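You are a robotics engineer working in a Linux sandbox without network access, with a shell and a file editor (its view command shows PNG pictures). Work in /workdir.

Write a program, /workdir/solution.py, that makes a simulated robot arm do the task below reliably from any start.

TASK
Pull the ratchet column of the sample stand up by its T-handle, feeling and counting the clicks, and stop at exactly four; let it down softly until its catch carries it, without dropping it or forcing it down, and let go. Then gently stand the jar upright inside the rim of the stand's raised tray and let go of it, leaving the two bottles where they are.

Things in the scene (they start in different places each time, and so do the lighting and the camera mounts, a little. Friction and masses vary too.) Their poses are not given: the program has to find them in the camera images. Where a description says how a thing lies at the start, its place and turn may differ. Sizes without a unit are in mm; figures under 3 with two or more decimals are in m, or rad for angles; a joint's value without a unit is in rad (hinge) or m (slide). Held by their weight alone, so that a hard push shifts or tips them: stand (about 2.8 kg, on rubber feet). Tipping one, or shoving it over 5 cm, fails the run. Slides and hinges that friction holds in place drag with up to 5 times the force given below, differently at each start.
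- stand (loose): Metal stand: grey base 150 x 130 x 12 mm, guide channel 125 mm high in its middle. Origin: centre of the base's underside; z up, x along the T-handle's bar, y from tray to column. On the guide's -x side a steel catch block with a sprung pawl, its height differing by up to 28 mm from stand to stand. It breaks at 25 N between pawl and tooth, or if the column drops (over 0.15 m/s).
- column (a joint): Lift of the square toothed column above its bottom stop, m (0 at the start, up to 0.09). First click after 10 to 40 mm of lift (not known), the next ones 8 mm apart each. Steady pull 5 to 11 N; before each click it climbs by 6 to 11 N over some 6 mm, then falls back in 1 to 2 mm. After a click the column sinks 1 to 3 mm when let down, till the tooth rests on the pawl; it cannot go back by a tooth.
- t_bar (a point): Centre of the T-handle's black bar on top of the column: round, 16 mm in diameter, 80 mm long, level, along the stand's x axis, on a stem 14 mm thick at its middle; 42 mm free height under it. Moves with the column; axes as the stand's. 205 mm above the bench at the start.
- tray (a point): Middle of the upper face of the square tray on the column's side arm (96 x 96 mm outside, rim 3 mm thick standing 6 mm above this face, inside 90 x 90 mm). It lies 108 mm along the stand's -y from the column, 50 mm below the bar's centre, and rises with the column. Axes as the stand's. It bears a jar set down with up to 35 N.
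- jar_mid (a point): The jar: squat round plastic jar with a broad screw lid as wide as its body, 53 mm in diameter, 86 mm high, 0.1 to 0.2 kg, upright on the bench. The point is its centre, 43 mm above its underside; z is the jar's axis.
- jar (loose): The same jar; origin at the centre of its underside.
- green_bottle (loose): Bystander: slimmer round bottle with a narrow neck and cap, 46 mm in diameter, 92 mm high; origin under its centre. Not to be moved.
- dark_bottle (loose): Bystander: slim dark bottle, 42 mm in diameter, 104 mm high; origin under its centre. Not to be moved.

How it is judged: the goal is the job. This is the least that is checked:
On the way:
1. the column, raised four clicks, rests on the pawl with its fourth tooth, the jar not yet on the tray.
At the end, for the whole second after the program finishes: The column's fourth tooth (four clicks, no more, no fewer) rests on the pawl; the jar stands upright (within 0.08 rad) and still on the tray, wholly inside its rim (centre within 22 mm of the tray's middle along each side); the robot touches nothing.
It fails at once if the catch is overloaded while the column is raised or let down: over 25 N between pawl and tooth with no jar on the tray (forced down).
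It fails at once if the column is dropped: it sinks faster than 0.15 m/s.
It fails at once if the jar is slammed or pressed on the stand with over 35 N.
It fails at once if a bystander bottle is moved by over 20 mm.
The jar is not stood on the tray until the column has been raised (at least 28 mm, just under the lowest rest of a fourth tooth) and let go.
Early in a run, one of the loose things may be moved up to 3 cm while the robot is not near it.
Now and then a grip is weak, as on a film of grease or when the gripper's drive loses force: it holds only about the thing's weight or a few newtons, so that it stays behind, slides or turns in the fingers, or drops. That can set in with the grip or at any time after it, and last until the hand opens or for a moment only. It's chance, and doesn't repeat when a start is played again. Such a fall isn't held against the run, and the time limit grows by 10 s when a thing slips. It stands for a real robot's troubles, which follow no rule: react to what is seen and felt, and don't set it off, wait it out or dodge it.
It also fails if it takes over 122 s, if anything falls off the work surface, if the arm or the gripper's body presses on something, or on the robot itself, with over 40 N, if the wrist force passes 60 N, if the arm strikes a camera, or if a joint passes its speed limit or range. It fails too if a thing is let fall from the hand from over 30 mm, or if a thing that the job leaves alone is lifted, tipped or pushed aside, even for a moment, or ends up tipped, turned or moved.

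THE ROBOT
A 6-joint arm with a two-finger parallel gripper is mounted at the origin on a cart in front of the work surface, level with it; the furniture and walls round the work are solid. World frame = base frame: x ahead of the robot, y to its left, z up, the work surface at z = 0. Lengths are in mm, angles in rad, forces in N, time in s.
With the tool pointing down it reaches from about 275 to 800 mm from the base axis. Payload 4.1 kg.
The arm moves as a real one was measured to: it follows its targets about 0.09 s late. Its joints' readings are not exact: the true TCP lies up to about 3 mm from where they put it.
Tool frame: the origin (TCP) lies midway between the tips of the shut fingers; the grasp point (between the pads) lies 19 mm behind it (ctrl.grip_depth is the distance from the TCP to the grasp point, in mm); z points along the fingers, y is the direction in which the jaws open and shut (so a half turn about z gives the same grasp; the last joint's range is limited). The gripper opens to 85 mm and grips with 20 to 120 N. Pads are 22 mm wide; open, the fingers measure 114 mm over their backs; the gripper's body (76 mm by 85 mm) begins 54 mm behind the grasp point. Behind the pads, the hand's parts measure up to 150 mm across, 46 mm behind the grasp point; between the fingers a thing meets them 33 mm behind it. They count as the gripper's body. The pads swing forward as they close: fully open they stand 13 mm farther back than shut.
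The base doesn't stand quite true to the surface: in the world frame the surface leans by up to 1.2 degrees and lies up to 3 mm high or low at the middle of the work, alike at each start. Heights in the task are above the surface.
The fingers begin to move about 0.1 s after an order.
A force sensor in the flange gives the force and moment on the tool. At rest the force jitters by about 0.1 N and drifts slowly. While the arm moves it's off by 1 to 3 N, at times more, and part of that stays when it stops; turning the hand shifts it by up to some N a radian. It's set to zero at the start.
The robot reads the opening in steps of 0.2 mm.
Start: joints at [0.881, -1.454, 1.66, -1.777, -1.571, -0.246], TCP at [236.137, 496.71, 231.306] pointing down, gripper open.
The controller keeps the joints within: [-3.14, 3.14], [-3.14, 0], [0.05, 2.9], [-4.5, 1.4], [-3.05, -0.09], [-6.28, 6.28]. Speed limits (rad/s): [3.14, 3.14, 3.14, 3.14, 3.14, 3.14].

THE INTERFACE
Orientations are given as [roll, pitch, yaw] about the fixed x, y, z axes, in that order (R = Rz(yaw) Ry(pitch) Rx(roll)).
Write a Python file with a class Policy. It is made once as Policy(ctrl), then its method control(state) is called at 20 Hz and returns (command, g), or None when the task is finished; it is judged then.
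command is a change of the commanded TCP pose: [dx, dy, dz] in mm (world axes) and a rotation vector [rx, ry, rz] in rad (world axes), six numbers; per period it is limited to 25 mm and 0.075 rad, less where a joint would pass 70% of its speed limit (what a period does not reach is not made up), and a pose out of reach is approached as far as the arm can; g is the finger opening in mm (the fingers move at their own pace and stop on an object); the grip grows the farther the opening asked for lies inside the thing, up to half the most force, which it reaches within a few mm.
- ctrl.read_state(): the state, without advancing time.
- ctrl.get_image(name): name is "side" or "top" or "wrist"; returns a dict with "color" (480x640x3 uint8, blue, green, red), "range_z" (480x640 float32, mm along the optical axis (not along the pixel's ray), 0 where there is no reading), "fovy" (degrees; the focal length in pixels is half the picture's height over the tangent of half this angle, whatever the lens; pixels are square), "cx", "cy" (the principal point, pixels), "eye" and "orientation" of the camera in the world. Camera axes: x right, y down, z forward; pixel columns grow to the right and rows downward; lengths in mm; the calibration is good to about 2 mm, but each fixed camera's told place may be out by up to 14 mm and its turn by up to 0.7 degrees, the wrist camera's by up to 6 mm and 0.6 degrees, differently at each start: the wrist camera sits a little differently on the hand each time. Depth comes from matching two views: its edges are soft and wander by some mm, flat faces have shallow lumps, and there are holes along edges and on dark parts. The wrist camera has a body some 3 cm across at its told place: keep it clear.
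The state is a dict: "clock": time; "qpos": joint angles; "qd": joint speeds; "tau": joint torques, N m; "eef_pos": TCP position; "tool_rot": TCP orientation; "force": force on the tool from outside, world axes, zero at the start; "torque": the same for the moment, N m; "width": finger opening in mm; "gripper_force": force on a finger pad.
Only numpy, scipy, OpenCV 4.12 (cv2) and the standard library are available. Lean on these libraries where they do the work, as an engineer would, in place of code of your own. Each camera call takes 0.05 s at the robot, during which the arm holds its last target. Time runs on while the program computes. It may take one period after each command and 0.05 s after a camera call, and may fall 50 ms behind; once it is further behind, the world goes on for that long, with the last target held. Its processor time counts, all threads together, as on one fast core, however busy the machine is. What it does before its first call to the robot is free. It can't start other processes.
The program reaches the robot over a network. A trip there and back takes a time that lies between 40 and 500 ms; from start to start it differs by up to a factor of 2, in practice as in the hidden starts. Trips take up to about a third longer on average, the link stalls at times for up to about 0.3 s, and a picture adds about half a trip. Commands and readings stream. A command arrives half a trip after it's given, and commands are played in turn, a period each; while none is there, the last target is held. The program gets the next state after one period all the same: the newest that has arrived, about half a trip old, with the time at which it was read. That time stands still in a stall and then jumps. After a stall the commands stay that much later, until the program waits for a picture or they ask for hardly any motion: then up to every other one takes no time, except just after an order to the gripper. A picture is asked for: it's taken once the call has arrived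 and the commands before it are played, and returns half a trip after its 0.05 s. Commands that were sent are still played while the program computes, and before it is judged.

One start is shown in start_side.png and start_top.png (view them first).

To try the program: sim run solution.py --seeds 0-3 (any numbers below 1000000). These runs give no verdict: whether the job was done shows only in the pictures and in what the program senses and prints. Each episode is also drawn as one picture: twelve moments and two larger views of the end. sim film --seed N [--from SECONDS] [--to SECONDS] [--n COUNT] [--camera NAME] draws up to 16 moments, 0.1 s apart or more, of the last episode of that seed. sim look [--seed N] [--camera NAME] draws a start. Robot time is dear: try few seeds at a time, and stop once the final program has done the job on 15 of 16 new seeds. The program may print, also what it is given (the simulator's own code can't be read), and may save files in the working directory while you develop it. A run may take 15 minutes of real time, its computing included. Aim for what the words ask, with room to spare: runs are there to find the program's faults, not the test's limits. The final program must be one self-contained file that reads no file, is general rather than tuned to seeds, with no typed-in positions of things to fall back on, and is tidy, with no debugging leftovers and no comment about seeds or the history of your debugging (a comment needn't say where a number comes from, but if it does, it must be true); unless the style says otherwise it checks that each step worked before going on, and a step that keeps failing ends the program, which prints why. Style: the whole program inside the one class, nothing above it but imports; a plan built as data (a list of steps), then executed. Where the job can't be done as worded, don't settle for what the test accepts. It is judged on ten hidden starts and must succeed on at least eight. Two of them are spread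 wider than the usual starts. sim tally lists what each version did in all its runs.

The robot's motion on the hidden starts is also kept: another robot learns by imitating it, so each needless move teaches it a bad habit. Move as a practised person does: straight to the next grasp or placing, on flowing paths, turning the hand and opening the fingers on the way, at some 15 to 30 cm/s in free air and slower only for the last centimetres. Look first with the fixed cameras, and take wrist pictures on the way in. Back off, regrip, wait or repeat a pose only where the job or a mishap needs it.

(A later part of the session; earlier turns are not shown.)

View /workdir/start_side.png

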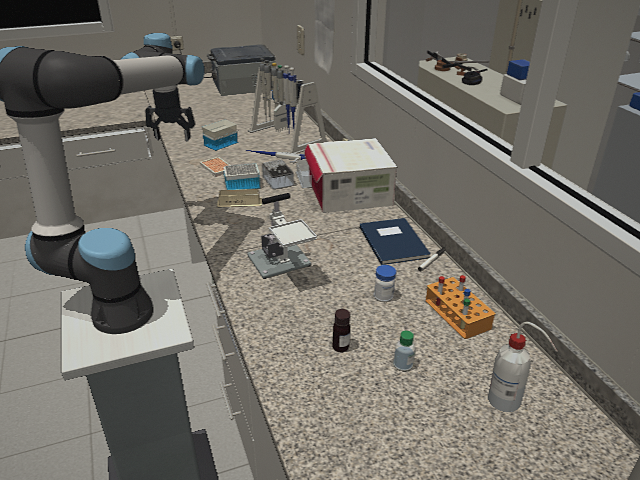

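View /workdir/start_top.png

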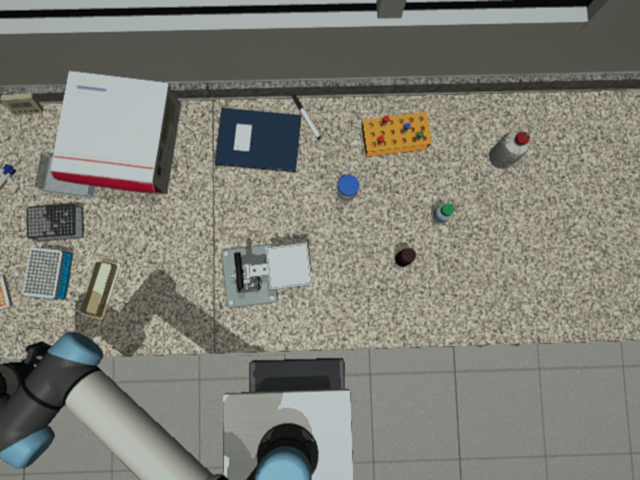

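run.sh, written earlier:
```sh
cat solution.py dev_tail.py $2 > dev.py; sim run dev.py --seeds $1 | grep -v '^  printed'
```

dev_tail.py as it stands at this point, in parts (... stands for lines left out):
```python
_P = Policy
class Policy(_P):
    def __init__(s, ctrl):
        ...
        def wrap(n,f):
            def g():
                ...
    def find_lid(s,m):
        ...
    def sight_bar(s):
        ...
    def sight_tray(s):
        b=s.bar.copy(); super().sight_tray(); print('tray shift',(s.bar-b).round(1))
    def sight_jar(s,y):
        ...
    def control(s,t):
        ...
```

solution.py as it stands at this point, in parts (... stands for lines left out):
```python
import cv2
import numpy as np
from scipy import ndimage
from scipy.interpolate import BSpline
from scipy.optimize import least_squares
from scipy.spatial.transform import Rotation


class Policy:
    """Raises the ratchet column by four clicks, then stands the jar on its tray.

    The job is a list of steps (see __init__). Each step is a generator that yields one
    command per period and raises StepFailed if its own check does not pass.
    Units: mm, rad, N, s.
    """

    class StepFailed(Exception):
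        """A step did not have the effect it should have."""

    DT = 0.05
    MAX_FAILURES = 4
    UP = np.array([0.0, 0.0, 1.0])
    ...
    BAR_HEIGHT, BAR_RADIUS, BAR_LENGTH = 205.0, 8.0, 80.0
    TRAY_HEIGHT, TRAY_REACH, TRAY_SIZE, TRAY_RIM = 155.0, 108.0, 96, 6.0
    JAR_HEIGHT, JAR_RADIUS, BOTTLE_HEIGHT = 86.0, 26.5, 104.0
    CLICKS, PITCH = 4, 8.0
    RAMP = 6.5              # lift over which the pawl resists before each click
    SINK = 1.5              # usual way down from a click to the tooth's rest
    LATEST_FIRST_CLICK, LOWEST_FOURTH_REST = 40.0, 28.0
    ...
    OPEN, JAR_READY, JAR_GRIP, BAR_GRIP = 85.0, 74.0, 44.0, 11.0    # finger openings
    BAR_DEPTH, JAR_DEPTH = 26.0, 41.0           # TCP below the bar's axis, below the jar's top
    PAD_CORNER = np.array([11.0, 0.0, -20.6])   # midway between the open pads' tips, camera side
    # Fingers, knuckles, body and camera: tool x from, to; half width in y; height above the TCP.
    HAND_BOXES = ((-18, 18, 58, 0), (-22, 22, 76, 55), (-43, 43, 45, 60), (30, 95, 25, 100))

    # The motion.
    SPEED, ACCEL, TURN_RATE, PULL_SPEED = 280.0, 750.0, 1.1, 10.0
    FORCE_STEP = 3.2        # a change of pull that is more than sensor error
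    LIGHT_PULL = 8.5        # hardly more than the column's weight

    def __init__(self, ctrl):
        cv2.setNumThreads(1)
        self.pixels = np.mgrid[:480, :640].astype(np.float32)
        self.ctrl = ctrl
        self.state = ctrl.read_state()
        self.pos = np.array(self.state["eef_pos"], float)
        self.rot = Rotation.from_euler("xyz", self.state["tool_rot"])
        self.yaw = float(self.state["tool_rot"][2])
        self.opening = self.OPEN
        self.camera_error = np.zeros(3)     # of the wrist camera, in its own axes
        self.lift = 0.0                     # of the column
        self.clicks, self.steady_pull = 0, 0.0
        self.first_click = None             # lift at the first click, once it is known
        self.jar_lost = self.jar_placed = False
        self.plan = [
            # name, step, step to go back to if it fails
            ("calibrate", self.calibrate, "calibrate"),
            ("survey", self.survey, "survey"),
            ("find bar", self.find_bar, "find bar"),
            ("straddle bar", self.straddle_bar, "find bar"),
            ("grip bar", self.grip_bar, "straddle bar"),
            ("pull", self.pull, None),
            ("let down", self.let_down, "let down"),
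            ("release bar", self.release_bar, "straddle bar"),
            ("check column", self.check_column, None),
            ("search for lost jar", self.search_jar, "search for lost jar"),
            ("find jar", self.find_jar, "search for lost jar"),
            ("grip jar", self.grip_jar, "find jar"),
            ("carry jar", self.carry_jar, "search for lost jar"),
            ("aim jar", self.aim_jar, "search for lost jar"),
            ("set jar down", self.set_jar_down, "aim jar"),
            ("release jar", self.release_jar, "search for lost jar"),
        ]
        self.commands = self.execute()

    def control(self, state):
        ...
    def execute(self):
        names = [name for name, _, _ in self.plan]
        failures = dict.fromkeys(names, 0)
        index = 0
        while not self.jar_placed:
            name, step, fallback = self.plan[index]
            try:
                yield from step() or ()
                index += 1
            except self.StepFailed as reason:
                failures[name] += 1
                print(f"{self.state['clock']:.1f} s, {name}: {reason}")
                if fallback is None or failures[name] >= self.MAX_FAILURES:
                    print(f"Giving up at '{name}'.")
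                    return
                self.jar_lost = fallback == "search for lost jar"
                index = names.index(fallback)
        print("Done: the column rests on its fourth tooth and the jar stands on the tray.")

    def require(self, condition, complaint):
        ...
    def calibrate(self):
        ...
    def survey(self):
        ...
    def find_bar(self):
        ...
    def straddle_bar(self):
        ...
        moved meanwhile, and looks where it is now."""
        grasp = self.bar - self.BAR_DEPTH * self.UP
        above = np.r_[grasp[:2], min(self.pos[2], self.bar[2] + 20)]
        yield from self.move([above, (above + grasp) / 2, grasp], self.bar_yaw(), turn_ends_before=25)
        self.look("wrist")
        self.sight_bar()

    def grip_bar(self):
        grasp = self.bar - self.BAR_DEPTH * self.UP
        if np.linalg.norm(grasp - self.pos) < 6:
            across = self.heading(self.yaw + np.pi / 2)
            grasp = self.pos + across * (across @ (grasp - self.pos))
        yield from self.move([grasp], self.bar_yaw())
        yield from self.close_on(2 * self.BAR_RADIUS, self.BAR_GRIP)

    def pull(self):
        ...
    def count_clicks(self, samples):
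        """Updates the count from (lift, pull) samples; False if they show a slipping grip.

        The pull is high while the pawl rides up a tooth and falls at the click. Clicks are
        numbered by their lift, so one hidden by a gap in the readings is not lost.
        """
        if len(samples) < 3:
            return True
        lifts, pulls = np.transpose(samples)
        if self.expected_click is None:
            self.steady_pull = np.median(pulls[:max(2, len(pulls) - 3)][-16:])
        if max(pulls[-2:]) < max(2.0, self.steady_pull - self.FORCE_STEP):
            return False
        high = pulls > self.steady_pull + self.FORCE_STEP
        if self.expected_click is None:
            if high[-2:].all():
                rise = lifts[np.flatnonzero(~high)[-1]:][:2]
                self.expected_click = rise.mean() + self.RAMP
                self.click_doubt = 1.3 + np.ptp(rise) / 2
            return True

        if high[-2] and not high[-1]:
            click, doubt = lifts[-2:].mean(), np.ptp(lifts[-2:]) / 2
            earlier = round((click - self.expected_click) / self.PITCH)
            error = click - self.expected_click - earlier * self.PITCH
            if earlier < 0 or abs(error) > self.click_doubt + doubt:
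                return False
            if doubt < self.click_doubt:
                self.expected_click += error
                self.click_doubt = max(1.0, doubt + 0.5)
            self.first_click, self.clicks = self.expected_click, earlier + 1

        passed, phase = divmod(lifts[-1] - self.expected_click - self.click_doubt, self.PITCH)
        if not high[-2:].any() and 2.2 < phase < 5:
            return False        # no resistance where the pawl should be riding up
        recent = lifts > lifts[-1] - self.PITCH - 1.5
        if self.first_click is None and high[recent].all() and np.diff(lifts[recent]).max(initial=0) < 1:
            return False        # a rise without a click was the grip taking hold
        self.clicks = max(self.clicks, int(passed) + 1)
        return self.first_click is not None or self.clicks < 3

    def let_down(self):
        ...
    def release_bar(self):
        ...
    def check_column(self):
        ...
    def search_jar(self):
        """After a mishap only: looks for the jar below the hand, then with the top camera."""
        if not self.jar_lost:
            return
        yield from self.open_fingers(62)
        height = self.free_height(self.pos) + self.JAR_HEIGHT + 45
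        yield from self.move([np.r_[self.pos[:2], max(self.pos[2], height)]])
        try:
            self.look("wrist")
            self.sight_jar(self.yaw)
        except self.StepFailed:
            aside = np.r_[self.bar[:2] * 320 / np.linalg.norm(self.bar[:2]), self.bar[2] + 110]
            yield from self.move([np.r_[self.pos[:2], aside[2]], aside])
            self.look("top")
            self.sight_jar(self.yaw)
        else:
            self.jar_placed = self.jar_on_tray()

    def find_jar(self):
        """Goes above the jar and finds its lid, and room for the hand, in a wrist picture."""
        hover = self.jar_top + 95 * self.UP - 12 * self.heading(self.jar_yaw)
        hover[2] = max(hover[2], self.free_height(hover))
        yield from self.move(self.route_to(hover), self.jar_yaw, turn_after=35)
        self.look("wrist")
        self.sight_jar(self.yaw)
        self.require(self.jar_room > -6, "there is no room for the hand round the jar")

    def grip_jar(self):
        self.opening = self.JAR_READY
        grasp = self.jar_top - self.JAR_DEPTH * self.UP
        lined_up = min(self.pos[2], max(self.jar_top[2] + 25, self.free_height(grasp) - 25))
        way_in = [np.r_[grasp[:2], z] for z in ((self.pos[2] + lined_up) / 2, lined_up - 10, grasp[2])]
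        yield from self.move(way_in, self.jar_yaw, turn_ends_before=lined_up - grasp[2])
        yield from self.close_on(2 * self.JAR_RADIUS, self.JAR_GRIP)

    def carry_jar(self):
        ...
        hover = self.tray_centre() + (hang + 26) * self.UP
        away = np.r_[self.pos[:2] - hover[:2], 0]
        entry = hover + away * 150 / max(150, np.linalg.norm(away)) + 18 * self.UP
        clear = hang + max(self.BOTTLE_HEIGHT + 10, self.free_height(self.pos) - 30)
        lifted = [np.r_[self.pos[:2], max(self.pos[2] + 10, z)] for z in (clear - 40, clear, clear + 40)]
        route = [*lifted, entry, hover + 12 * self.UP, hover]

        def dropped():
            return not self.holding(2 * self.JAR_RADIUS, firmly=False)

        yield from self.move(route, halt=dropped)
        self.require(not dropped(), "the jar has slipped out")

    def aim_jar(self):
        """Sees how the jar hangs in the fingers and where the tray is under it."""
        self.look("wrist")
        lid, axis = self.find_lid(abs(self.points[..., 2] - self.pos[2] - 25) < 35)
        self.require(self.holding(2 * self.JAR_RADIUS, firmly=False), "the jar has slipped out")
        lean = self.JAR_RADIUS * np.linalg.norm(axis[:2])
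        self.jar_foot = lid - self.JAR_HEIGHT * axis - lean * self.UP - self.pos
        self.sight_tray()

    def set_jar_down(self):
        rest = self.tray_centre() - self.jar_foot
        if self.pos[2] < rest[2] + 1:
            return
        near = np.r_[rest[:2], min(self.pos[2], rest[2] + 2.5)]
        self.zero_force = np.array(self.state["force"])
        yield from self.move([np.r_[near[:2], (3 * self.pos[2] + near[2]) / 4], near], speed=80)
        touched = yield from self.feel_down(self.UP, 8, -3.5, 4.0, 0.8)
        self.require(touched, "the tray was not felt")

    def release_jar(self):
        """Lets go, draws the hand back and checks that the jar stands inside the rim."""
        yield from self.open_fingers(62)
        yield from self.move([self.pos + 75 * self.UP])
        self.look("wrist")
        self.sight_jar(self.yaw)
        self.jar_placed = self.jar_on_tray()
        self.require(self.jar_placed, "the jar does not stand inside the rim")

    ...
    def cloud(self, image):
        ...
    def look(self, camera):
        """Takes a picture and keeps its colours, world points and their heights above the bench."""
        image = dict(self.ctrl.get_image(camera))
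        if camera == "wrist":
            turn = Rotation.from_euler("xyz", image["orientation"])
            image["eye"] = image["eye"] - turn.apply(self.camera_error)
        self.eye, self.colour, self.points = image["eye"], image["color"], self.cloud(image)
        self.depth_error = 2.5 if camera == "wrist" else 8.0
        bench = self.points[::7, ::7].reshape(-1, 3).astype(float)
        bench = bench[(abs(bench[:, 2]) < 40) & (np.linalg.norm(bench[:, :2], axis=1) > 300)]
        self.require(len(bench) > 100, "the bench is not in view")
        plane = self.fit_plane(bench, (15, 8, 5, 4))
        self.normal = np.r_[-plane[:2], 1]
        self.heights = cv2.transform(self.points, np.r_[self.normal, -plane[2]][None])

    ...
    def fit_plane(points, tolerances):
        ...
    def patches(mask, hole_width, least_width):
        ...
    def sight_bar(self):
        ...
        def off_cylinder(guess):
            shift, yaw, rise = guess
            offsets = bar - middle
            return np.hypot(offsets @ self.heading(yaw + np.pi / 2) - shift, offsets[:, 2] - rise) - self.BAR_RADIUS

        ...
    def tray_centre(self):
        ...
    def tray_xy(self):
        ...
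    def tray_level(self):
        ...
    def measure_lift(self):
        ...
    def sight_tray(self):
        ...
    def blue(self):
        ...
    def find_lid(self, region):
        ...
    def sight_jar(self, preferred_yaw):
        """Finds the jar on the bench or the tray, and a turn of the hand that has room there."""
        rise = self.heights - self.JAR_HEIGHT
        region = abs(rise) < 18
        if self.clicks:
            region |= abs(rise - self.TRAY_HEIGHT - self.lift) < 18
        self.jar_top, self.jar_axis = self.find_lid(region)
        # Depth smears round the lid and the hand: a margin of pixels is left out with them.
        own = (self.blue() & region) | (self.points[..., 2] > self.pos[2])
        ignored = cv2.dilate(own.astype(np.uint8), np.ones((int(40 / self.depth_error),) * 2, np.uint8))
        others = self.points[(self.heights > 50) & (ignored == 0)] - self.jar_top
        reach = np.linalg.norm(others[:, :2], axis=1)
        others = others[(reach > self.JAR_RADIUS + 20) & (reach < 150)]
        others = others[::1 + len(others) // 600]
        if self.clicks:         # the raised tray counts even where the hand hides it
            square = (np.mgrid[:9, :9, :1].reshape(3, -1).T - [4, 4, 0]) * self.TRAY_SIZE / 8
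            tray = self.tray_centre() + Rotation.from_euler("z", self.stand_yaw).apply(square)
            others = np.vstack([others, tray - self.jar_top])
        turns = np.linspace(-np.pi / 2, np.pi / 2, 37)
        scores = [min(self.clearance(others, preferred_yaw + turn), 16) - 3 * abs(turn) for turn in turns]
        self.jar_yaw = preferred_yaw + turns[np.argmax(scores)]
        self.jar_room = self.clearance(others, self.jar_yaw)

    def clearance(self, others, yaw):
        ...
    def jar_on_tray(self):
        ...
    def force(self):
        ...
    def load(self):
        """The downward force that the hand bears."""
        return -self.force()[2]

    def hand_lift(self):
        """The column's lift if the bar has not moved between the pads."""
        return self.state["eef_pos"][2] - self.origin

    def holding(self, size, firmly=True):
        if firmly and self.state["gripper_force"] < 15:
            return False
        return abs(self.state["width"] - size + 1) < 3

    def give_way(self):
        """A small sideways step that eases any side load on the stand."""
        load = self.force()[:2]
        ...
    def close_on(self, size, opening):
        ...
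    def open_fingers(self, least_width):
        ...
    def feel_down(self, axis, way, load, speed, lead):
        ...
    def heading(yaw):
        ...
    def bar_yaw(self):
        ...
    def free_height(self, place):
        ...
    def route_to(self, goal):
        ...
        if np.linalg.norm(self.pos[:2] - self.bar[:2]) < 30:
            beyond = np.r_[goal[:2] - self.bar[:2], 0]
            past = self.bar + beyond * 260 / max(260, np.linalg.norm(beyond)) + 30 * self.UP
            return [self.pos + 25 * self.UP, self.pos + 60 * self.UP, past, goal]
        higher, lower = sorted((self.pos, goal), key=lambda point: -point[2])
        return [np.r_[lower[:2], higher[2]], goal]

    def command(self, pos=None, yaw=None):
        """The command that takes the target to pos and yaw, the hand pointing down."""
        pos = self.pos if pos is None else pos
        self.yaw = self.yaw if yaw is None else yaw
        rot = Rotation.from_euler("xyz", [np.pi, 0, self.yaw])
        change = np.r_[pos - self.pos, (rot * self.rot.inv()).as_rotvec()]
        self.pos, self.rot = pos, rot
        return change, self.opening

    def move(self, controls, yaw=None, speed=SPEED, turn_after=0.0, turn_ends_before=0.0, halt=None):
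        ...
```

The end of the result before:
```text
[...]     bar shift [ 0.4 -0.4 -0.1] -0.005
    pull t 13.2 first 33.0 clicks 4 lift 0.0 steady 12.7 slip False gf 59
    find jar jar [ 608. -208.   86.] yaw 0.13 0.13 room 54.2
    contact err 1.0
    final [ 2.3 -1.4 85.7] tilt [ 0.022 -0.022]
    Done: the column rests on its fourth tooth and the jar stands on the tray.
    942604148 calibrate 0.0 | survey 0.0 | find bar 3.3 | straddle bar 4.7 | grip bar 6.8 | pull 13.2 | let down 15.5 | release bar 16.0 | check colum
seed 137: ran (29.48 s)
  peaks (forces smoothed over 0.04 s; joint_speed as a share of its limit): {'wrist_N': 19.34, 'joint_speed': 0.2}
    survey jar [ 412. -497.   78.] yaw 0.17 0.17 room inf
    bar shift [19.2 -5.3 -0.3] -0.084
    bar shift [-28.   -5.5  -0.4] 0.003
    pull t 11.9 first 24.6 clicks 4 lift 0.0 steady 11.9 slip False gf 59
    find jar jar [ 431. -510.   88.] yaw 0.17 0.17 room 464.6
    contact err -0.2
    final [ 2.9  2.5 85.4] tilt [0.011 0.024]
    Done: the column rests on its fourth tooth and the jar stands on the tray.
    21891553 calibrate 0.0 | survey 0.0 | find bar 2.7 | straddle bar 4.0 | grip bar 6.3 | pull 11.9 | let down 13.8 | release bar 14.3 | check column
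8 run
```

```bash
cd /workdir; python3 - <<'E'
s=open('solution.py').read()
def rep(a,b,n=1):
    global s
    assert s.count(a)==n,(a,s.count(a))
    s=s.replace(a,b)
rep("LIGHT_PULL = 8.5 ","LIGHT_PULL = 8.0 ")
rep('''            ("aim jar", self.aim_jar, "search for lost jar"),
            ("set jar down", self.set_jar_down, "aim jar"),
''','''            ("check hold", self.check_hold, "search for lost jar"),
            ("aim jar", self.aim_jar, "check hold"),
            ("set jar down", self.set_jar_down, "check hold"),
''')
rep('''
        def dropped():
            return not self.holding(2 * self.JAR_RADIUS, firmly=False)

        yield from self.move(route, halt=dropped)
        self.require(not dropped(), "the jar has slipped out")
''','''        yield from self.move(route, halt=lambda: not self.holding(2 * self.JAR_RADIUS, firmly=False))
        self.check_hold()

    def check_hold(self):
        self.require(self.holding(2 * self.JAR_RADIUS, firmly=False), "the jar has slipped out")
''')
rep('''        self.require(self.holding(2 * self.JAR_RADIUS, firmly=False), "the jar has slipped out")
        lean''','''        self.check_hold()
        lean''')
rep('''        return abs(self.state["width"] - size + 1) < 3''','''        return self.opening + 1.5 < self.state["width"] < size + 2''')
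rep('''    def holding(self, size, firmly=True):
''','''    def holding(self, size, firmly=True):
        """Whether a thing of this size keeps the fingers from closing as far as asked."""
''')
rep('''        if self.expected_click is None:
            self.steady_pull =''','''        if self.expected_click is None or len(samples) == 3:
            self.steady_pull =''')
rep('''        image = dict(self.ctrl.get_image(camera))
''','''        image = dict(self.ctrl.get_image(camera))
        self.state = self.ctrl.read_state()
''')
rep('''        height = self.free_height(self.pos) + self.JAR_HEIGHT + 45
''','''        height = max(self.free_height(self.pos) + 45, 95) + self.JAR_HEIGHT
''')
rep('''            self.jar_placed = self.jar_on_tray()

    def find_jar''','''            self.jar_placed = self.jar_on_tray()
            self.jar_below = np.linalg.norm(self.jar_top[:2] - self.pos[:2]) < 40

    def find_jar''')
a=s.index("        hover = self.jar_top + 95"); b=s.index('        self.require(self.jar_room')
body=s[a:b]
s=s[:a]+"        if not self.jar_below:\n"+"".join("    "+l+"\n" for l in body.splitlines())+"        self.jar_below = False\n"+s[b:]
rep("self.jar_lost = self.jar_placed = False","self.jar_lost = self.jar_below = self.jar_placed = False")
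rep('''    The job is a list of steps (see __init__). Each step is a generator that yields one
    command per period and raises StepFailed if its own check does not pass.''','''    The job is a list of steps (see __init__). A step that moves is a generator of one
    command per period; any step raises StepFailed if its own check does not pass.''')
rep('''            offsets = bar - middle
            return np.hypot(offsets @ self.heading(yaw + np.pi / 2) - shift, offsets[:, 2] - rise) - self.BAR_RADIUS
''','''            aside = (bar - middle) @ self.heading(yaw + np.pi / 2) - shift
            return np.hypot(aside, bar[:, 2] - middle[2] - rise) - self.BAR_RADIUS
''')
rep('''    def command(self, pos=None''','''    def command(self, pos=None''')
rep('''    def grip_bar(self):
''','''    def grip_bar(self):
        """Centres the fingers on the bar (a small error along it does no harm) and closes them."""
''')
rep('''    def grip_jar(self):
''','''    def grip_jar(self):
        """Lines up above the neighbours, then goes straight down round the lid and closes."""
''')
rep('''    def set_jar_down(self):
''','''    def set_jar_down(self):
        """Lowers the jar to just above the tray, then by feel."""
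''')
open('solution.py','w').write(s)
E
cat > t_x.py <<'E'

_R=Policy
class Policy(_R):
    def sight_jar(s,y):
        if s.cur.startswith('search') and s.case[0]=='carry jar' and s.depth_error<3: raise s.StepFailed('faked')
        super().sight_jar(y)
E
rm -rf data/lock*; sed "s/@CASES@/[('set jar down',5,999,56,False),('carry jar',1,999,56,False),('pull',45,999,15.85,False),('let down',8,999,15.85,True)]/" t_slip.tpl > t_slip.py; cat t_x.py >> t_slip.py;  bash run.sh 42,44,123,131 t_slip.py | grep -v -e drawn -e 'bar shift' -e 'tray shift' -e 'tilt in'
```

```text
seed 42: ran (26.7 s)
  peaks (forces smoothed over 0.04 s; joint_speed as a share of its limit): {'wrist_N': 17.47, 'joint_speed': 0.19}
    CASE ('let down', 8, 999, 15.85, True)
    survey jar [ 488. -388.   84.] yaw 0.19 -0.16 room 17.5
    pull t 11.3 first 13.7 clicks 4 lift 0.0 steady 9.3 slip False gf 59
    inject 11.65
    release bar t 13.3 first 14.3 clicks 4 lift 36.8 steady 9.3 slip True gf 0
    find jar jar [ 489. -382.   88.] yaw -0.16 -0.16 room 16.6
    foot [  0.6  -0.8 -45. ] jar [ 489. -382.   88.] yaw -0.16 bar [501. 100. 243.] 0.15
    contact err 0.0
    final [-0.9  0.9 85.6] tilt [-0.021  0.007]
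    Done: the column rests on its fourth tooth and the jar stands on the tray.
    607398024 calibrate 0.0 | survey 0.8 | find bar 3.6 | straddle bar 4.8 | grip bar 6.8 | pull 11.3 | let down 12.3 | release bar 13.3 | check column 13.3 | search for lost jar 13.3 | find jar 16.5 | grip jar 18.2 | carry jar 20.9 | check hold 20.9 | aim jar 21.4 | set jar down 23.6 | release jar 25.3
seed 44: ran (32.06 s)
  peaks (forces smoothed over 0.04 s; joint_speed as a share of its limit): {'wrist_N': 17.95, 'joint_speed': 0.25}
    CASE ('pull', 45, 999, 15.85, False)
    survey jar [ 492. -295.   75.] yaw 0.39 0.56 room 18.3
    inject 8.8
    pull t 9.4 first 15.4 clicks 1 lift 0.0 steady 10.9 slip True gf 2
    11.2 s, release bar: the grip slipped; 1 clicks hold
    pull t 16.6 first 15.5 clicks 4 lift 14.1 steady 9.6 slip False gf 59
    release bar t 19.7 first 15.5 clicks 4 lift 38.1 steady 9.6 slip False gf 0
    find jar jar [ 482. -301.   88.] yaw 0.56 0.56 room 15.9
    foot [ -0.6  -1.2 -46.8] jar [ 482. -301.   88.] yaw 0.56 bar [478. -25. 245.] 0.34
    contact err 0.1
    final [ 3.4  1.4 85.3] tilt [0.042 0.01 ]
    Done: the column rests on its fourth tooth and the jar stands on the tray.
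    541793257 calibrate 0.0 | survey 0.7 | find bar 3.7 | straddle bar 5.2 | grip bar 6.6 | pull 9.4 | let down 10.3 | release bar 11.2 | straddle bar 11.9 | grip bar 13.4 | pull 16.6 | let down 18.7 | release bar 19.7 | check column 19.7 | search for lost jar 19.7 | find jar 22.1 | grip jar 24.2 | carry jar 26.3 | check hold 26.3 | aim jar 26.9 | set jar down 28.9 | release jar 30.6
seed 123: ran (35.06 s)
  peaks (forces smoothed over 0.04 s; joint_speed as a share of its limit): {'wrist_N': 16.72, 'joint_speed': 0.42}
    CASE ('carry jar', 1, 999, 56, False)
    survey jar [ 501. -346.   80.] yaw -0.09 0.78 room 16.6
    pull t 10.6 first 16.2 clicks 4 lift 0.0 steady 9.6 slip False gf 59
    release bar t 13.4 first 16.2 clicks 4 lift 38.6 steady 9.6 slip False gf 0
    find jar jar [ 511. -336.   88.] yaw 0.78 0.78 room 18.8
    inject 18.1167
    18.7 s, carry jar: the jar has slipped out
    search for lost jar jar [ 517. -320.   84.] yaw 0.78 0.78 room 25.7
    find jar jar [ 510. -335.   88.] yaw 0.78 0.78 room 20.7
    foot [  0.4  -1.8 -45.1] jar [ 510. -335.   88.] yaw 0.78 bar [543. 112. 245.] -0.22
    contact err 0.4
    final [-1.   0.5 85.8] tilt [-0.018  0.002]
    Done: the column rests on its fourth tooth and the jar stands on the tray.
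    172643878 calibrate 0.0 | survey 0.6 | find bar 3.2 | straddle bar 4.5 | grip bar 5.9 | pull 10.6 | let down 12.6 | release bar 13.4 | check column 13.4 | search for lost jar 13.4 | find jar 16.4 | grip jar 18.1 | carry jar 18.7 | search for lost jar 22.9 | find jar 25.6 | grip jar 27.3 | carry jar 29.8 | check hold 29.8 | aim jar 30.2 | set jar down 32.1 | release jar 33.6
seed 131: ran (27.76 s)
  peaks (forces smoothed over 0.04 s; joint_speed as a share of its limit): {'wrist_N': 18.57, 'joint_speed': 0.24}
    CASE ('set jar down', 5, 999, 56, False)
    survey jar [ 580. -344.   68.] yaw -0.27 0.16 room 11.3
    pull t 10.3 first 13.7 clicks 4 lift 0.0 steady 11.3 slip False gf 59
    release bar t 13.1 first 13.7 clicks 4 lift 36.1 steady 11.3 slip False gf 0
    find jar jar [ 586. -339.   86.] yaw 0.16 0.08 room 10.9
    foot [  0.9   1.1 -45.2] jar [ 586. -339.   86.] yaw 0.08 bar [599. 157. 241.] -0.23
    inject 21.1417
    24.8 s, set jar down: the tray was not felt
    24.8 s, check hold: the jar has slipped out
    search for lost jar jar [573.  50. 276.] yaw 0.08 0.08 room 38.6
    Done: the column rests on its fourth tooth and the jar stands on the tray.
    158005474 calibrate 0.0 | survey 0.7 | find bar 3.4 | straddle bar 4.6 | grip bar 5.9 | pull 10.3 | let down 12.3 | release bar 13.1 | check column 13.1 | search for lost jar 13.1 | find jar 16.2 | grip jar 17.9 | carry jar 20.6 | check hold 20.6 | aim jar 20.9 | set jar down 24.8 | check hold 24.8 | search for lost jar 26.4
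4 run
```

```bash
cd /workdir; python3 - <<'E'
s=open('solution.py').read()
s=s.replace('''        print("Done: the column rests on its fourth tooth and the jar stands on the tray.")''','''        print(f"Done: first click at {self.first_click:.1f} mm, the column rests on its fourth tooth "
              f"at {self.lift:.1f} mm, and the jar stands on the tray.")''')
s=s.replace('''    def command(self, pos=None''','''    def command(self, pos=None''')
open('solution.py','w').write(s)
E
awk 'length>105{print FILENAME": "FNR": "length}' solution.py; wc -l solution.py; sed -n 1,375p solution.py
```

```text
solution.py: 524: 106
676 solution.py
import cv2
import numpy as np
from scipy import ndimage
from scipy.interpolate import BSpline
from scipy.optimize import least_squares
from scipy.spatial.transform import Rotation


class Policy:
    """Raises the ratchet column by four clicks, then stands the jar on its tray.

    The job is a list of steps (see __init__). A step that moves is a generator of one
    command per period; any step raises StepFailed if its own check does not pass.
    Units: mm, rad, N, s.
    """

    class StepFailed(Exception):
        """A step did not have the effect it should have."""

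    DT = 0.05
    MAX_FAILURES = 4
    UP = np.array([0.0, 0.0, 1.0])

    # The things.
    BAR_HEIGHT, BAR_RADIUS, BAR_LENGTH = 205.0, 8.0, 80.0
    TRAY_HEIGHT, TRAY_REACH, TRAY_SIZE, TRAY_RIM = 155.0, 108.0, 96, 6.0
    JAR_HEIGHT, JAR_RADIUS, BOTTLE_HEIGHT = 86.0, 26.5, 104.0
    CLICKS, PITCH = 4, 8.0
    RAMP = 6.5              # lift over which the pawl resists before each click
    SINK = 1.5              # usual way down from a click to the tooth's rest
    LATEST_FIRST_CLICK, LOWEST_FOURTH_REST = 40.0, 28.0

    # The hand.
    OPEN, JAR_READY, JAR_GRIP, BAR_GRIP = 85.0, 74.0, 44.0, 11.0    # finger openings
    BAR_DEPTH, JAR_DEPTH = 26.0, 41.0           # TCP below the bar's axis, below the jar's top
    PAD_CORNER = np.array([11.0, 0.0, -20.6])   # midway between the open pads' tips, camera side
    # Fingers, knuckles, body and camera: tool x from, to; half width in y; height above the TCP.
    HAND_BOXES = ((-18, 18, 58, 0), (-22, 22, 76, 55), (-43, 43, 45, 60), (30, 95, 25, 100))

    # The motion.
    SPEED, ACCEL, TURN_RATE, PULL_SPEED = 280.0, 750.0, 1.1, 10.0
    FORCE_STEP = 3.2        # a change of pull that is more than sensor error
    LIGHT_PULL = 8.0        # hardly more than the column's weight

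    def __init__(self, ctrl):
        cv2.setNumThreads(1)
        self.pixels = np.mgrid[:480, :640].astype(np.float32)
        self.ctrl = ctrl
        self.state = ctrl.read_state()
        self.pos = np.array(self.state["eef_pos"], float)
        self.rot = Rotation.from_euler("xyz", self.state["tool_rot"])
        self.yaw = float(self.state["tool_rot"][2])
        self.opening = self.OPEN
        self.camera_error = np.zeros(3)     # of the wrist camera, in its own axes
        self.lift = 0.0                     # of the column
        self.clicks, self.steady_pull = 0, 0.0
        self.first_click = None             # lift at the first click, once it is known
        self.jar_lost = self.jar_below = self.jar_placed = False
        self.plan = [
            # name, step, step to go back to if it fails
            ("calibrate", self.calibrate, "calibrate"),
            ("survey", self.survey, "survey"),
            ("find bar", self.find_bar, "find bar"),
            ("straddle bar", self.straddle_bar, "find bar"),
            ("grip bar", self.grip_bar, "straddle bar"),
            ("pull", self.pull, None),
            ("let down", self.let_down, "let down"),
            ("release bar", self.release_bar, "straddle bar"),
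            ("check column", self.check_column, None),
            ("search for lost jar", self.search_jar, "search for lost jar"),
            ("find jar", self.find_jar, "search for lost jar"),
            ("grip jar", self.grip_jar, "find jar"),
            ("carry jar", self.carry_jar, "search for lost jar"),
            ("check hold", self.check_hold, "search for lost jar"),
            ("aim jar", self.aim_jar, "check hold"),
            ("set jar down", self.set_jar_down, "check hold"),
            ("release jar", self.release_jar, "search for lost jar"),
        ]
        self.commands = self.execute()

    def control(self, state):
        self.state = state
        return next(self.commands, None)

    def execute(self):
        names = [name for name, _, _ in self.plan]
        failures = dict.fromkeys(names, 0)
        index = 0
        while not self.jar_placed:
            name, step, fallback = self.plan[index]
            try:
                yield from step() or ()
                index += 1
            except self.StepFailed as reason:
                failures[name] += 1
                print(f"{self.state['clock']:.1f} s, {name}: {reason}")
                if fallback is None or failures[name] >= self.MAX_FAILURES:
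                    print(f"Giving up at '{name}'.")
                    return
                self.jar_lost = fallback == "search for lost jar"
                index = names.index(fallback)
        print(f"Done: first click at {self.first_click:.1f} mm, the column rests on its fourth tooth "
              f"at {self.lift:.1f} mm, and the jar stands on the tray.")

    def require(self, condition, complaint):
        if not condition:
            raise self.StepFailed(complaint)

    # ---------------------------------------------------------------- steps: getting ready

    def calibrate(self):
        """Measures the wrist camera's mounting error on the open finger pads."""
        image = self.ctrl.get_image("wrist")
        near = (image["range_z"] > 0) & (image["range_z"] < 200)
        points = self.rot.inv().apply(self.cloud(image)[near] - self.pos)
        corners = []
        for side in (-1, 1):
            pad = points[(abs(points[:, 2] + 22) < 23) & (abs(side * points[:, 1] - 45) < 15)]
            root = pad[pad[:, 2] < -28]
            self.require(len(root) > 200, "a finger pad is not in view")
            inner = root[abs(root[:, 0] - np.percentile(root[:, 0], 85) + 12) < 6]
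            y = np.median(inner[side * inner[:, 1] < np.median(side * root[:, 1]) + 2, 1])
            front = pad[abs(side * (pad[:, 1] - y) - 4) < 2.5]
            x = np.median(front[front[:, 2] < -28, 0])
            corners.append([x, y, np.percentile(front[abs(front[:, 0] - x) < 1.5, 2], 99)])
        gap = corners[1][1] - corners[0][1]
        self.require(abs(gap - self.state["width"]) < 3, "the gap seen between the pads is wrong")
        error = self.rot.apply(np.mean(corners, axis=0) - self.PAD_CORNER)
        self.camera_error = Rotation.from_euler("xyz", image["orientation"]).inv().apply(error)

    def survey(self):
        """Finds the stand and the jar roughly, with the top camera."""
        self.look("top")
        level = abs(self.heights - self.TRAY_HEIGHT) < 15
        high = self.points[abs(self.heights - self.BAR_HEIGHT) < 20][:, :2]
        stands = []
        for patch in self.patches(level, 3, 17):
            centre, sides, _ = cv2.minAreaRect(self.points[patch][:, :2].copy())
            bar = high[abs(np.linalg.norm(high - centre, axis=1) - self.TRAY_REACH) < 25]
            if 70 < min(sides) and max(sides) < 125 and len(bar) > 20:
                stands.append((abs(np.mean(sides) - self.TRAY_SIZE), centre, np.median(bar, axis=0)))
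        self.require(stands, "the stand is not in view")
        _, tray, bar = min(stands, key=lambda stand: stand[0])
        self.bar = np.r_[bar, self.BAR_HEIGHT]
        self.stand_yaw = float(np.arctan2(tray[0] - bar[0], bar[1] - tray[1]))
        self.top_normal = self.normal
        self.sight_jar(self.bar_yaw())

    # ---------------------------------------------------------------- steps: the column

    def find_bar(self):
        """Goes above the T-handle and finds it in a wrist picture."""
        hover = self.bar + 55 * self.UP - 10 * self.heading(self.bar_yaw())
        rise = np.r_[(2 * self.pos[:2] + hover[:2]) / 3, hover[2] + 10]
        yield from self.move([rise, hover], self.bar_yaw())
        self.look("wrist")
        self.sight_bar()
        self.column_axis = (self.normal + self.top_normal) / 2
        self.tray_bottom = self.tray_level() - self.lift

    def straddle_bar(self):
        """Lowers the wide open fingers round the bar, which leaves room if the stand has been
        moved meanwhile, and looks where it is now."""
        grasp = self.bar - self.BAR_DEPTH * self.UP
        above = np.r_[grasp[:2], min(self.pos[2], self.bar[2] + 20)]
        yield from self.move([above, (above + grasp) / 2, grasp], self.bar_yaw(), turn_ends_before=25)
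        self.look("wrist")
        self.sight_bar()

    def grip_bar(self):
        """Centres the fingers on the bar (a small error along it does no harm) and closes them."""
        grasp = self.bar - self.BAR_DEPTH * self.UP
        if np.linalg.norm(grasp - self.pos) < 6:
            across = self.heading(self.yaw + np.pi / 2)
            grasp = self.pos + across * (across @ (grasp - self.pos))
        yield from self.move([grasp], self.bar_yaw())
        yield from self.close_on(2 * self.BAR_RADIUS, self.BAR_GRIP)

    def pull(self):
        """Pulls until the fourth click is felt, or the grip is felt to slip.

        Readings come late, so the stop is aimed from the clicks felt before it.
        """
        self.origin = self.state["eef_pos"][2] - self.lift
        self.expected_click, self.click_doubt = self.first_click, 2.0
        self.slipped = False
        samples, sampled, seen, waited = [], self.lift + 0.7, self.lift, 0
        while self.clicks < self.CLICKS and not self.slipped:
            # A light pull may be the pads sliding: look before they could slide off the bar.
            suspect = self.expected_click is None and self.steady_pull < self.LIGHT_PULL
            if self.expected_click is not None:
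                goal = self.expected_click + (self.CLICKS - 1) * self.PITCH + 3
            else:
                goal = min(self.LATEST_FIRST_CLICK, seen + 14 if suspect else np.inf)
            step = np.clip(goal - (self.pos[2] - self.origin), 0, self.PULL_SPEED * self.DT)
            waited = waited + 1 if step < 0.01 else 0
            creep = 0.05 if waited > 25 else 0
            yield self.command(self.pos + (step + creep) * self.column_axis + self.give_way())
            self.require(self.load() < 35, "the column is jammed")
            self.slipped = waited > 60 or not self.holding(2 * self.BAR_RADIUS)
            if self.hand_lift() > sampled + 0.1:
                sampled = self.hand_lift()
                samples.append((sampled, self.load()))
                self.slipped |= not self.count_clicks(samples)
            if suspect and sampled > seen + 12.5 and sampled > self.pos[2] - self.origin - 1.5:
                self.measure_lift()
                seen = sampled
                self.slipped |= self.lift < sampled - 3
        for _ in range(3):      # a slip can pass for the last click, but the pull then sags further
            yield self.command()
            self.slipped |= self.load() < self.steady_pull - self.FORCE_STEP

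    def count_clicks(self, samples):
        """Updates the count from (lift, pull) samples; False if they show a slipping grip.

        The pull is high while the pawl rides up a tooth and falls at the click. Clicks are
        numbered by their lift, so one hidden by a gap in the readings is not lost.
        """
        if len(samples) < 3:
            return True
        lifts, pulls = np.transpose(samples)
        if self.expected_click is None or len(samples) == 3:
            self.steady_pull = np.median(pulls[:max(2, len(pulls) - 3)][-16:])
        if max(pulls[-2:]) < max(2.0, self.steady_pull - self.FORCE_STEP):
            return False
        high = pulls > self.steady_pull + self.FORCE_STEP
        if self.expected_click is None:
            if high[-2:].all():
                rise = lifts[np.flatnonzero(~high)[-1]:][:2]
                self.expected_click = rise.mean() + self.RAMP
                self.click_doubt = 1.3 + np.ptp(rise) / 2
            return True

        if high[-2] and not high[-1]:
            click, doubt = lifts[-2:].mean(), np.ptp(lifts[-2:]) / 2
            earlier = round((click - self.expected_click) / self.PITCH)
            error = click - self.expected_click - earlier * self.PITCH
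            if earlier < 0 or abs(error) > self.click_doubt + doubt:
                return False
            if doubt < self.click_doubt:
                self.expected_click += error
                self.click_doubt = max(1.0, doubt + 0.5)
            self.first_click, self.clicks = self.expected_click, earlier + 1

        passed, phase = divmod(lifts[-1] - self.expected_click - self.click_doubt, self.PITCH)
        if not high[-2:].any() and 2.2 < phase < 5:
            return False        # no resistance where the pawl should be riding up
        recent = lifts > lifts[-1] - self.PITCH - 1.5
        if self.first_click is None and high[recent].all() and np.diff(lifts[recent]).max(initial=0) < 1:
            return False        # a rise without a click was the grip taking hold
        self.clicks = max(self.clicks, int(passed) + 1)
        return self.first_click is not None or self.clicks < 3

    def let_down(self):
        """Lowers the column until the catch (or, before any click, the bottom stop) has it."""
        if not self.slipped:
            yield from self.feel_down(self.column_axis, 9, -1.5, 2.5, 0.5)
            last_click = self.first_click + (self.CLICKS - 1) * self.PITCH
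            self.slipped = not -3.5 < self.hand_lift() - last_click < 0
        before = np.inf
        while self.slipped and self.load() > -1.5 and self.holding(2 * self.BAR_RADIUS, firmly=False):
            # A weak grip may not pass on the catch's push, so the camera has to tell.
            self.measure_lift()
            if self.lift > before - 3:
                break
            before = self.lift
            yield from self.feel_down(self.column_axis, 9, -1.5, 2.5, 0.5)

    def release_bar(self):
        """Lets go and sees how high the column has stayed; after a slip that gives the count."""
        yield from self.open_fingers(24)
        self.measure_lift()
        if not self.slipped and self.lift > self.LOWEST_FOURTH_REST:
            return
        if self.lift < 5:
            self.clicks, self.first_click = 0, None
        else:
            click = self.lift + self.SINK
            self.clicks = 1 + round((click - (self.first_click or click)) / self.PITCH)
            self.first_click = click - (self.clicks - 1) * self.PITCH
        self.require(self.clicks >= self.CLICKS, f"the grip slipped; {self.clicks} clicks hold")

    def check_column(self):
        highest = self.first_click + (self.CLICKS - 1) * self.PITCH + 3
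        self.require(self.clicks == self.CLICKS and self.LOWEST_FOURTH_REST < self.lift < highest,
                     f"the column rests at {self.lift:.0f} mm, not on its fourth tooth")

    # ---------------------------------------------------------------- steps: the jar

    def search_jar(self):
        """After a mishap only: looks for the jar below the hand, then with the top camera."""
        if not self.jar_lost:
            return
        yield from self.open_fingers(62)
        height = max(self.free_height(self.pos) + 45, 95) + self.JAR_HEIGHT
        yield from self.move([np.r_[self.pos[:2], max(self.pos[2], height)]])
        try:
            self.look("wrist")
            self.sight_jar(self.yaw)
        except self.StepFailed:
            aside = np.r_[self.bar[:2] * 320 / np.linalg.norm(self.bar[:2]), self.bar[2] + 110]
            yield from self.move([np.r_[self.pos[:2], aside[2]], aside])
            self.look("top")
            self.sight_jar(self.yaw)
        else:
            self.jar_placed = self.jar_on_tray()
            self.jar_below = np.linalg.norm(self.jar_top[:2] - self.pos[:2]) < 40

    def find_jar(self):
        """Goes above the jar and finds its lid, and room for the hand, in a wrist picture."""
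        if not self.jar_below:
            hover = self.jar_top + 95 * self.UP - 12 * self.heading(self.jar_yaw)
            hover[2] = max(hover[2], self.free_height(hover))
            yield from self.move(self.route_to(hover), self.jar_yaw, turn_after=35)
            self.look("wrist")
            self.sight_jar(self.yaw)
        self.jar_below = False
        self.require(self.jar_room > -6, "there is no room for the hand round the jar")

    def grip_jar(self):
        """Lines up above the neighbours, then goes straight down round the lid and closes."""
        self.opening = self.JAR_READY
        grasp = self.jar_top - self.JAR_DEPTH * self.UP
        lined_up = min(self.pos[2], max(self.jar_top[2] + 25, self.free_height(grasp) - 25))
        way_in = [np.r_[grasp[:2], z] for z in ((self.pos[2] + lined_up) / 2, lined_up - 10, grasp[2])]
        yield from self.move(way_in, self.jar_yaw, turn_ends_before=lined_up - grasp[2])
        yield from self.close_on(2 * self.JAR_RADIUS, self.JAR_GRIP)

    def carry_jar(self):
        """Lifts the jar clear of the bottles and brings it over the tray."""
        hang = self.JAR_HEIGHT - self.JAR_DEPTH
        hover = self.tray_centre() + (hang + 26) * self.UP
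        away = np.r_[self.pos[:2] - hover[:2], 0]
        entry = hover + away * 150 / max(150, np.linalg.norm(away)) + 18 * self.UP
        clear = hang + max(self.BOTTLE_HEIGHT + 10, self.free_height(self.pos) - 30)
        lifted = [np.r_[self.pos[:2], max(self.pos[2] + 10, z)] for z in (clear - 40, clear, clear + 40)]
        route = [*lifted, entry, hover + 12 * self.UP, hover]
        yield from self.move(route, halt=lambda: not self.holding(2 * self.JAR_RADIUS, firmly=False))
        self.check_hold()

    def check_hold(self):
        self.require(self.holding(2 * self.JAR_RADIUS, firmly=False), "the jar has slipped out")

    def aim_jar(self):
        """Sees how the jar hangs in the fingers and where the tray is under it."""
        self.look("wrist")
        lid, axis = self.find_lid(abs(self.points[..., 2] - self.pos[2] - 25) < 35)
        self.check_hold()
        lean = self.JAR_RADIUS * np.linalg.norm(axis[:2])
        self.jar_foot = lid - self.JAR_HEIGHT * axis - lean * self.UP - self.pos
        self.sight_tray()

    def set_jar_down(self):
        """Lowers the jar to just above the tray, then by feel."""
        rest = self.tray_centre() - self.jar_foot
        if self.pos[2] < rest[2] + 1:
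            return
        near = np.r_[rest[:2], min(self.pos[2], rest[2] + 2.5)]
        self.zero_force = np.array(self.state["force"])
        yield from self.move([np.r_[near[:2], (3 * self.pos[2] + near[2]) / 4], near], speed=80)
        touched = yield from self.feel_down(self.UP, 8, -3.5, 4.0, 0.8)
        self.require(touched, "the tray was not felt")

    def release_jar(self):
        """Lets go, draws the hand back and checks that the jar stands inside the rim."""
        yield from self.open_fingers(62)
        yield from self.move([self.pos + 75 * self.UP])
        self.look("wrist")
        self.sight_jar(self.yaw)
        self.jar_placed = self.jar_on_tray()
        self.require(self.jar_placed, "the jar does not stand inside the rim")

    # ---------------------------------------------------------------- seeing

    def cloud(self, image):
```

```bash
cd /workdir; sed -n 524p solution.py; python3 - <<'E'
s=open('solution.py').read()
a='''        scores = [min(self.clearance(others, preferred_yaw + turn), 16) - 3 * abs(turn) for turn in turns]
        self.jar_yaw = preferred_yaw + turns[np.argmax(scores)]
        self.jar_room = self.clearance(others, self.jar_yaw)
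'''
assert a in s
s=s.replace(a,'''        rooms = np.array([self.clearance(others, preferred_yaw + turn) for turn in turns])
        best = np.argmax(np.minimum(rooms, 16) - 3 * abs(turns))
        self.jar_yaw, self.jar_room = preferred_yaw + turns[best], rooms[best]
''')
open('solution.py','w').write(s)
E
sim run solution.py --seeds 2000-2007
```

```text
        scores = [min(self.clearance(others, preferred_yaw + turn), 16) - 3 * abs(turn) for turn in turns]
seed 2000: ran (29.02 s)
  peaks (forces smoothed over 0.04 s; joint_speed as a share of its limit): {'wrist_N': 17.16, 'joint_speed': 0.19}
  printed:
    Done: first click at 28.9 mm, the column rests on its fourth tooth at 52.1 mm, and the jar stands on the tray.
seed 2001: ran (29.57 s)
  peaks (forces smoothed over 0.04 s; joint_speed as a share of its limit): {'wrist_N': 18.44, 'joint_speed': 0.24}
  printed:
    Done: first click at 23.2 mm, the column rests on its fourth tooth at 45.8 mm, and the jar stands on the tray.
seed 2002: ran (29.68 s)
  peaks (forces smoothed over 0.04 s; joint_speed as a share of its limit): {'wrist_N': 17.07, 'joint_speed': 0.21}
  printed:
    Done: first click at 30.7 mm, the column rests on its fourth tooth at 53.4 mm, and the jar stands on the tray.
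seed 2003: ran (29.06 s)
  peaks (forces smoothed over 0.04 s; joint_speed as a share of its limit): {'wrist_N': 16.88, 'joint_speed': 0.22}
  printed:
    Done: first click at 38.5 mm, the column rests on its fourth tooth at 61.4 mm, and the jar stands on the tray.
seed 2004: ran (27.64 s)
  peaks (forces smoothed over 0.04 s; joint_speed as a share of its limit): {'wrist_N': 18.13, 'joint_speed': 0.2}
  printed:
    Done: first click at 26.6 mm, the column rests on its fourth tooth at 49.2 mm, and the jar stands on the tray.
seed 2005: ran (27.95 s)
  peaks (forces smoothed over 0.04 s; joint_speed as a share of its limit): {'wrist_N': 18.54, 'joint_speed': 0.18}
  printed:
    Done: first click at 11.6 mm, the column rests on its fourth tooth at 34.1 mm, and the jar stands on the tray.
seed 2006: ran (26.87 s)
  peaks (forces smoothed over 0.04 s; joint_speed as a share of its limit): {'wrist_N': 16.19, 'joint_speed': 0.19}
  printed:
    Done: first click at 19.8 mm, the column rests on its fourth tooth at 42.3 mm, and the jar stands on the tray.
seed 2007: ran (26.08 s)
  peaks (forces smoothed over 0.04 s; joint_speed as a share of its limit): {'wrist_N': 16.16, 'joint_speed': 0.35}
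  printed:
    Done: first click at 19.7 mm, the column rests on its fourth tooth at 41.7 mm, and the jar stands on the tray.
seed 2000 drawn, picture: /workdir/pics/film_77_2000.png
seed 2001 drawn, picture: /workdir/pics/film_77_2001.png
seed 2002 drawn, picture: /workdir/pics/film_77_2002.png
seed 2003 drawn, picture: /workdir/pics/film_77_2003.png
seed 2004 drawn, picture: /workdir/pics/film_77_2004.png
seed 2005 drawn, picture: /workdir/pics/film_77_2005.png
seed 2006 drawn, picture: /workdir/pics/film_77_2006.png
seed 2007 drawn, picture: /workdir/pics/film_77_2007.png
8 run
```

```bash
cd /workdir; sim run solution.py --seeds 2008-2015 | grep -v -e drawn -e printed; python3 - <<'E'
import cv2,glob,numpy as np
T=[cv2.resize(cv2.imread(glob.glob('pics/film_*_%d.png'%s)[0])[675:],None,fx=.4,fy=.4,interpolation=cv2.INTER_AREA) for s in range(2000,2016)]
cv2.imwrite('w.png',np.vstack([np.hstack(T[i:i+4]) for i in range(0,16,4)]))
E
sim tally
```

View /workdir/w.png

```text
seed 2008: ran (28.05 s)
  peaks (forces smoothed over 0.04 s; joint_speed as a share of its limit): {'wrist_N': 18.23, 'joint_speed': 0.35}
    Done: first click at 18.2 mm, the column rests on its fourth tooth at 40.7 mm, and the jar stands on the tray.
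seed 2009: ran (29.28 s)
  peaks (forces smoothed over 0.04 s; joint_speed as a share of its limit): {'wrist_N': 19.68, 'joint_speed': 0.18}
    Done: first click at 20.7 mm, the column rests on its fourth tooth at 43.2 mm, and the jar stands on the tray.
seed 2010: ran (27.2 s)
  peaks (forces smoothed over 0.04 s; joint_speed as a share of its limit): {'wrist_N': 19.19, 'joint_speed': 0.22}
    Done: first click at 35.5 mm, the column rests on its fourth tooth at 57.5 mm, and the jar stands on the tray.
seed 2011: ran (29.36 s)
  peaks (forces smoothed over 0.04 s; joint_speed as a share of its limit): {'wrist_N': 19.02, 'joint_speed': 0.23}
    Done: first click at 29.6 mm, the column rests on its fourth tooth at 52.4 mm, and the jar stands on the tray.
seed 2012: ran (33.9 s)
  peaks (forces smoothed over 0.04 s; joint_speed as a share of its limit): {'wrist_N': 15.13, 'joint_speed': 0.34}
    20.5 s, carry jar: the jar has slipped out
    24.0 s, carry jar: the jar has slipped out
    Done: first click at 34.8 mm, the column rests on its fourth tooth at 57.3 mm, and the jar stands on the tray.
seed 2013: ran (28.92 s)
  peaks (forces smoothed over 0.04 s; joint_speed as a share of its limit): {'wrist_N': 16.35, 'joint_speed': 0.2}
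    Done: first click at 34.4 mm, the column rests on its fourth tooth at 57.6 mm, and the jar stands on the tray.
seed 2014: ran (28.65 s)
  peaks (forces smoothed over 0.04 s; joint_speed as a share of its limit): {'wrist_N': 19.35, 'joint_speed': 0.23}
    Done: first click at 33.5 mm, the column rests on its fourth tooth at 56.0 mm, and the jar stands on the tray.
seed 2015: ran (26.25 s)
  peaks (forces smoothed over 0.04 s; joint_speed as a share of its limit): {'wrist_N': 17.27, 'joint_speed': 0.22}
    Done: first click at 15.3 mm, the column rests on its fourth tooth at 38.5 mm, and the jar stands on the tray.
8 run
versions 1-3: 14 runs
version 4, dev.py: 4 runs, on seeds 10-13; peak wrist force 0 N, highest fall 0 mm, largest shift of a thing to be left alone 0 mm
version 5, dev.py: 4 runs, on seeds 10-13; peak wrist force 20 N, highest fall 0 mm, largest shift of a thing to be left alone 0 mm
version 6, dev.py: 8 runs, on seeds 20-27; peak wrist force 69 N, highest fall 0 mm, largest shift of a thing to be left alone 0 mm
version 7, dev.py: 4 runs, on seeds 20,22,24,27; peak wrist force 3 N, highest fall 0 mm, largest shift of a thing to be left alone 0 mm
version 8, dev.py: 5 runs, on seeds 20,22,24-25,27; peak wrist force 19 N, highest fall 0 mm, largest shift of a thing to be left alone 0 mm
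version 9, dev.py: 4 runs, on seeds 10,13,21,23; peak wrist force 20 N, highest fall 0 mm, largest shift of a thing to be left alone 0 mm
version 10, dev.py: 4 runs, on seeds 13,30-32; peak wrist force 19 N, highest fall 0 mm, largest shift of a thing to be left alone 0 mm
version 11, dev.py: 8 runs, on seeds 40-47; peak wrist force 19 N, highest fall 0 mm, largest shift of a thing to be left alone 0 mm
version 12, dev.py: 2 runs, on seeds 41,43; peak wrist force 20 N, highest fall 0 mm, largest shift of a thing to be left alone 0 mm
version 13, dev.py: 8 runs, on seeds 111,123-124,129,131,137-138,143; peak wrist force 21 N, highest fall 0 mm, largest shift of a thing to be left alone 0 mm
version 14, dev.py: 4 runs, on seeds 42,44,123,131; peak wrist force 19 N, highest fall 4 mm, largest shift of a thing to be left alone 0 mm
version 15, solution.py as it stands: 16 runs, on seeds 2000-2015; peak wrist force 20 N, highest fall 0 mm, largest shift of a thing to be left alone 0 mm
```

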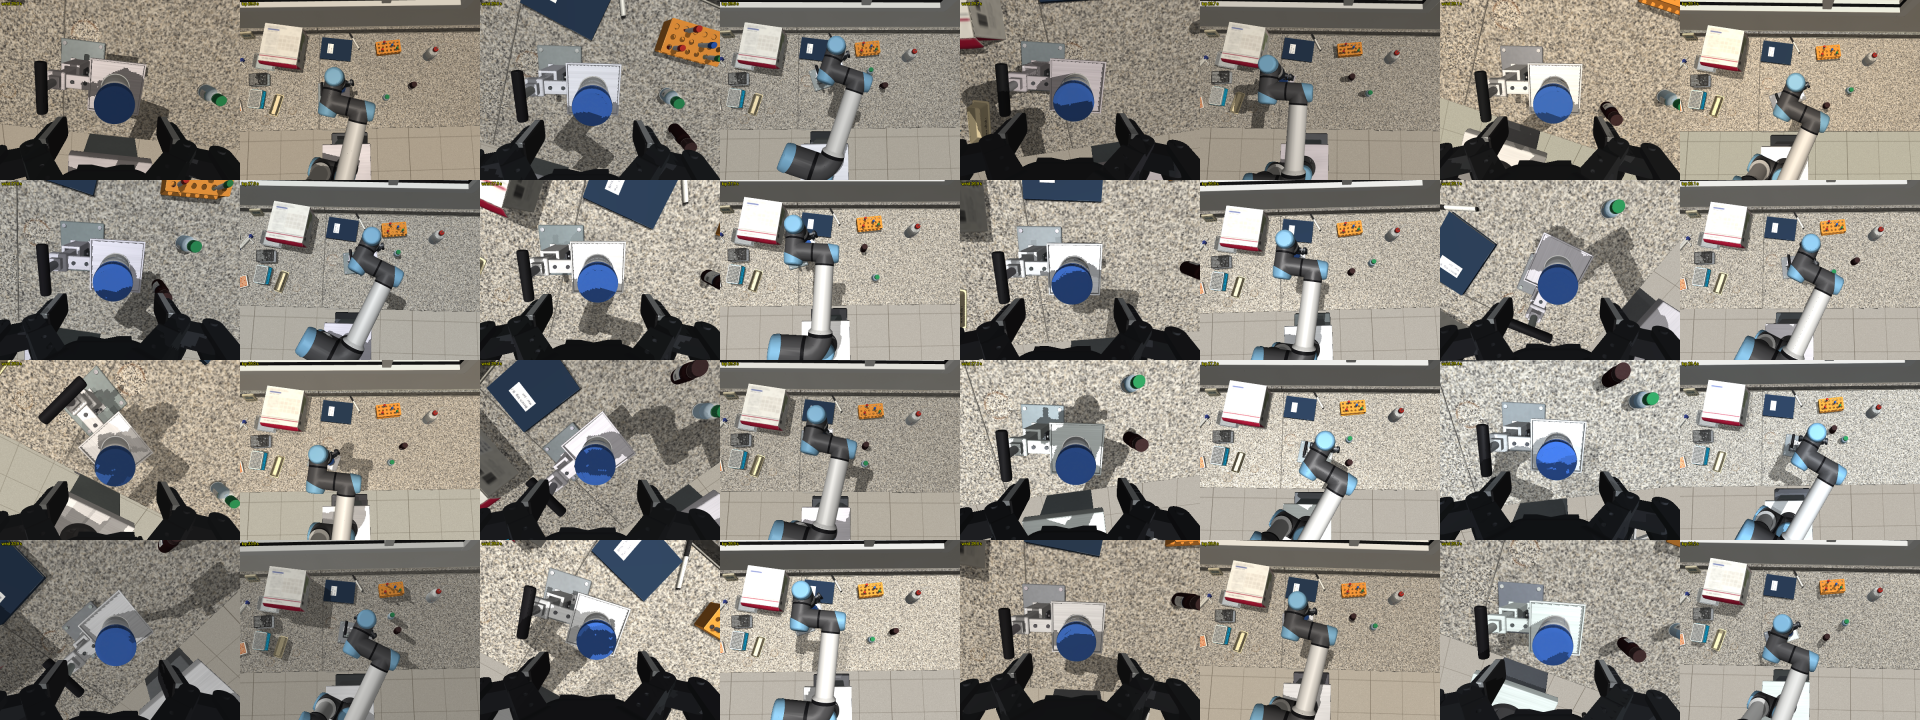

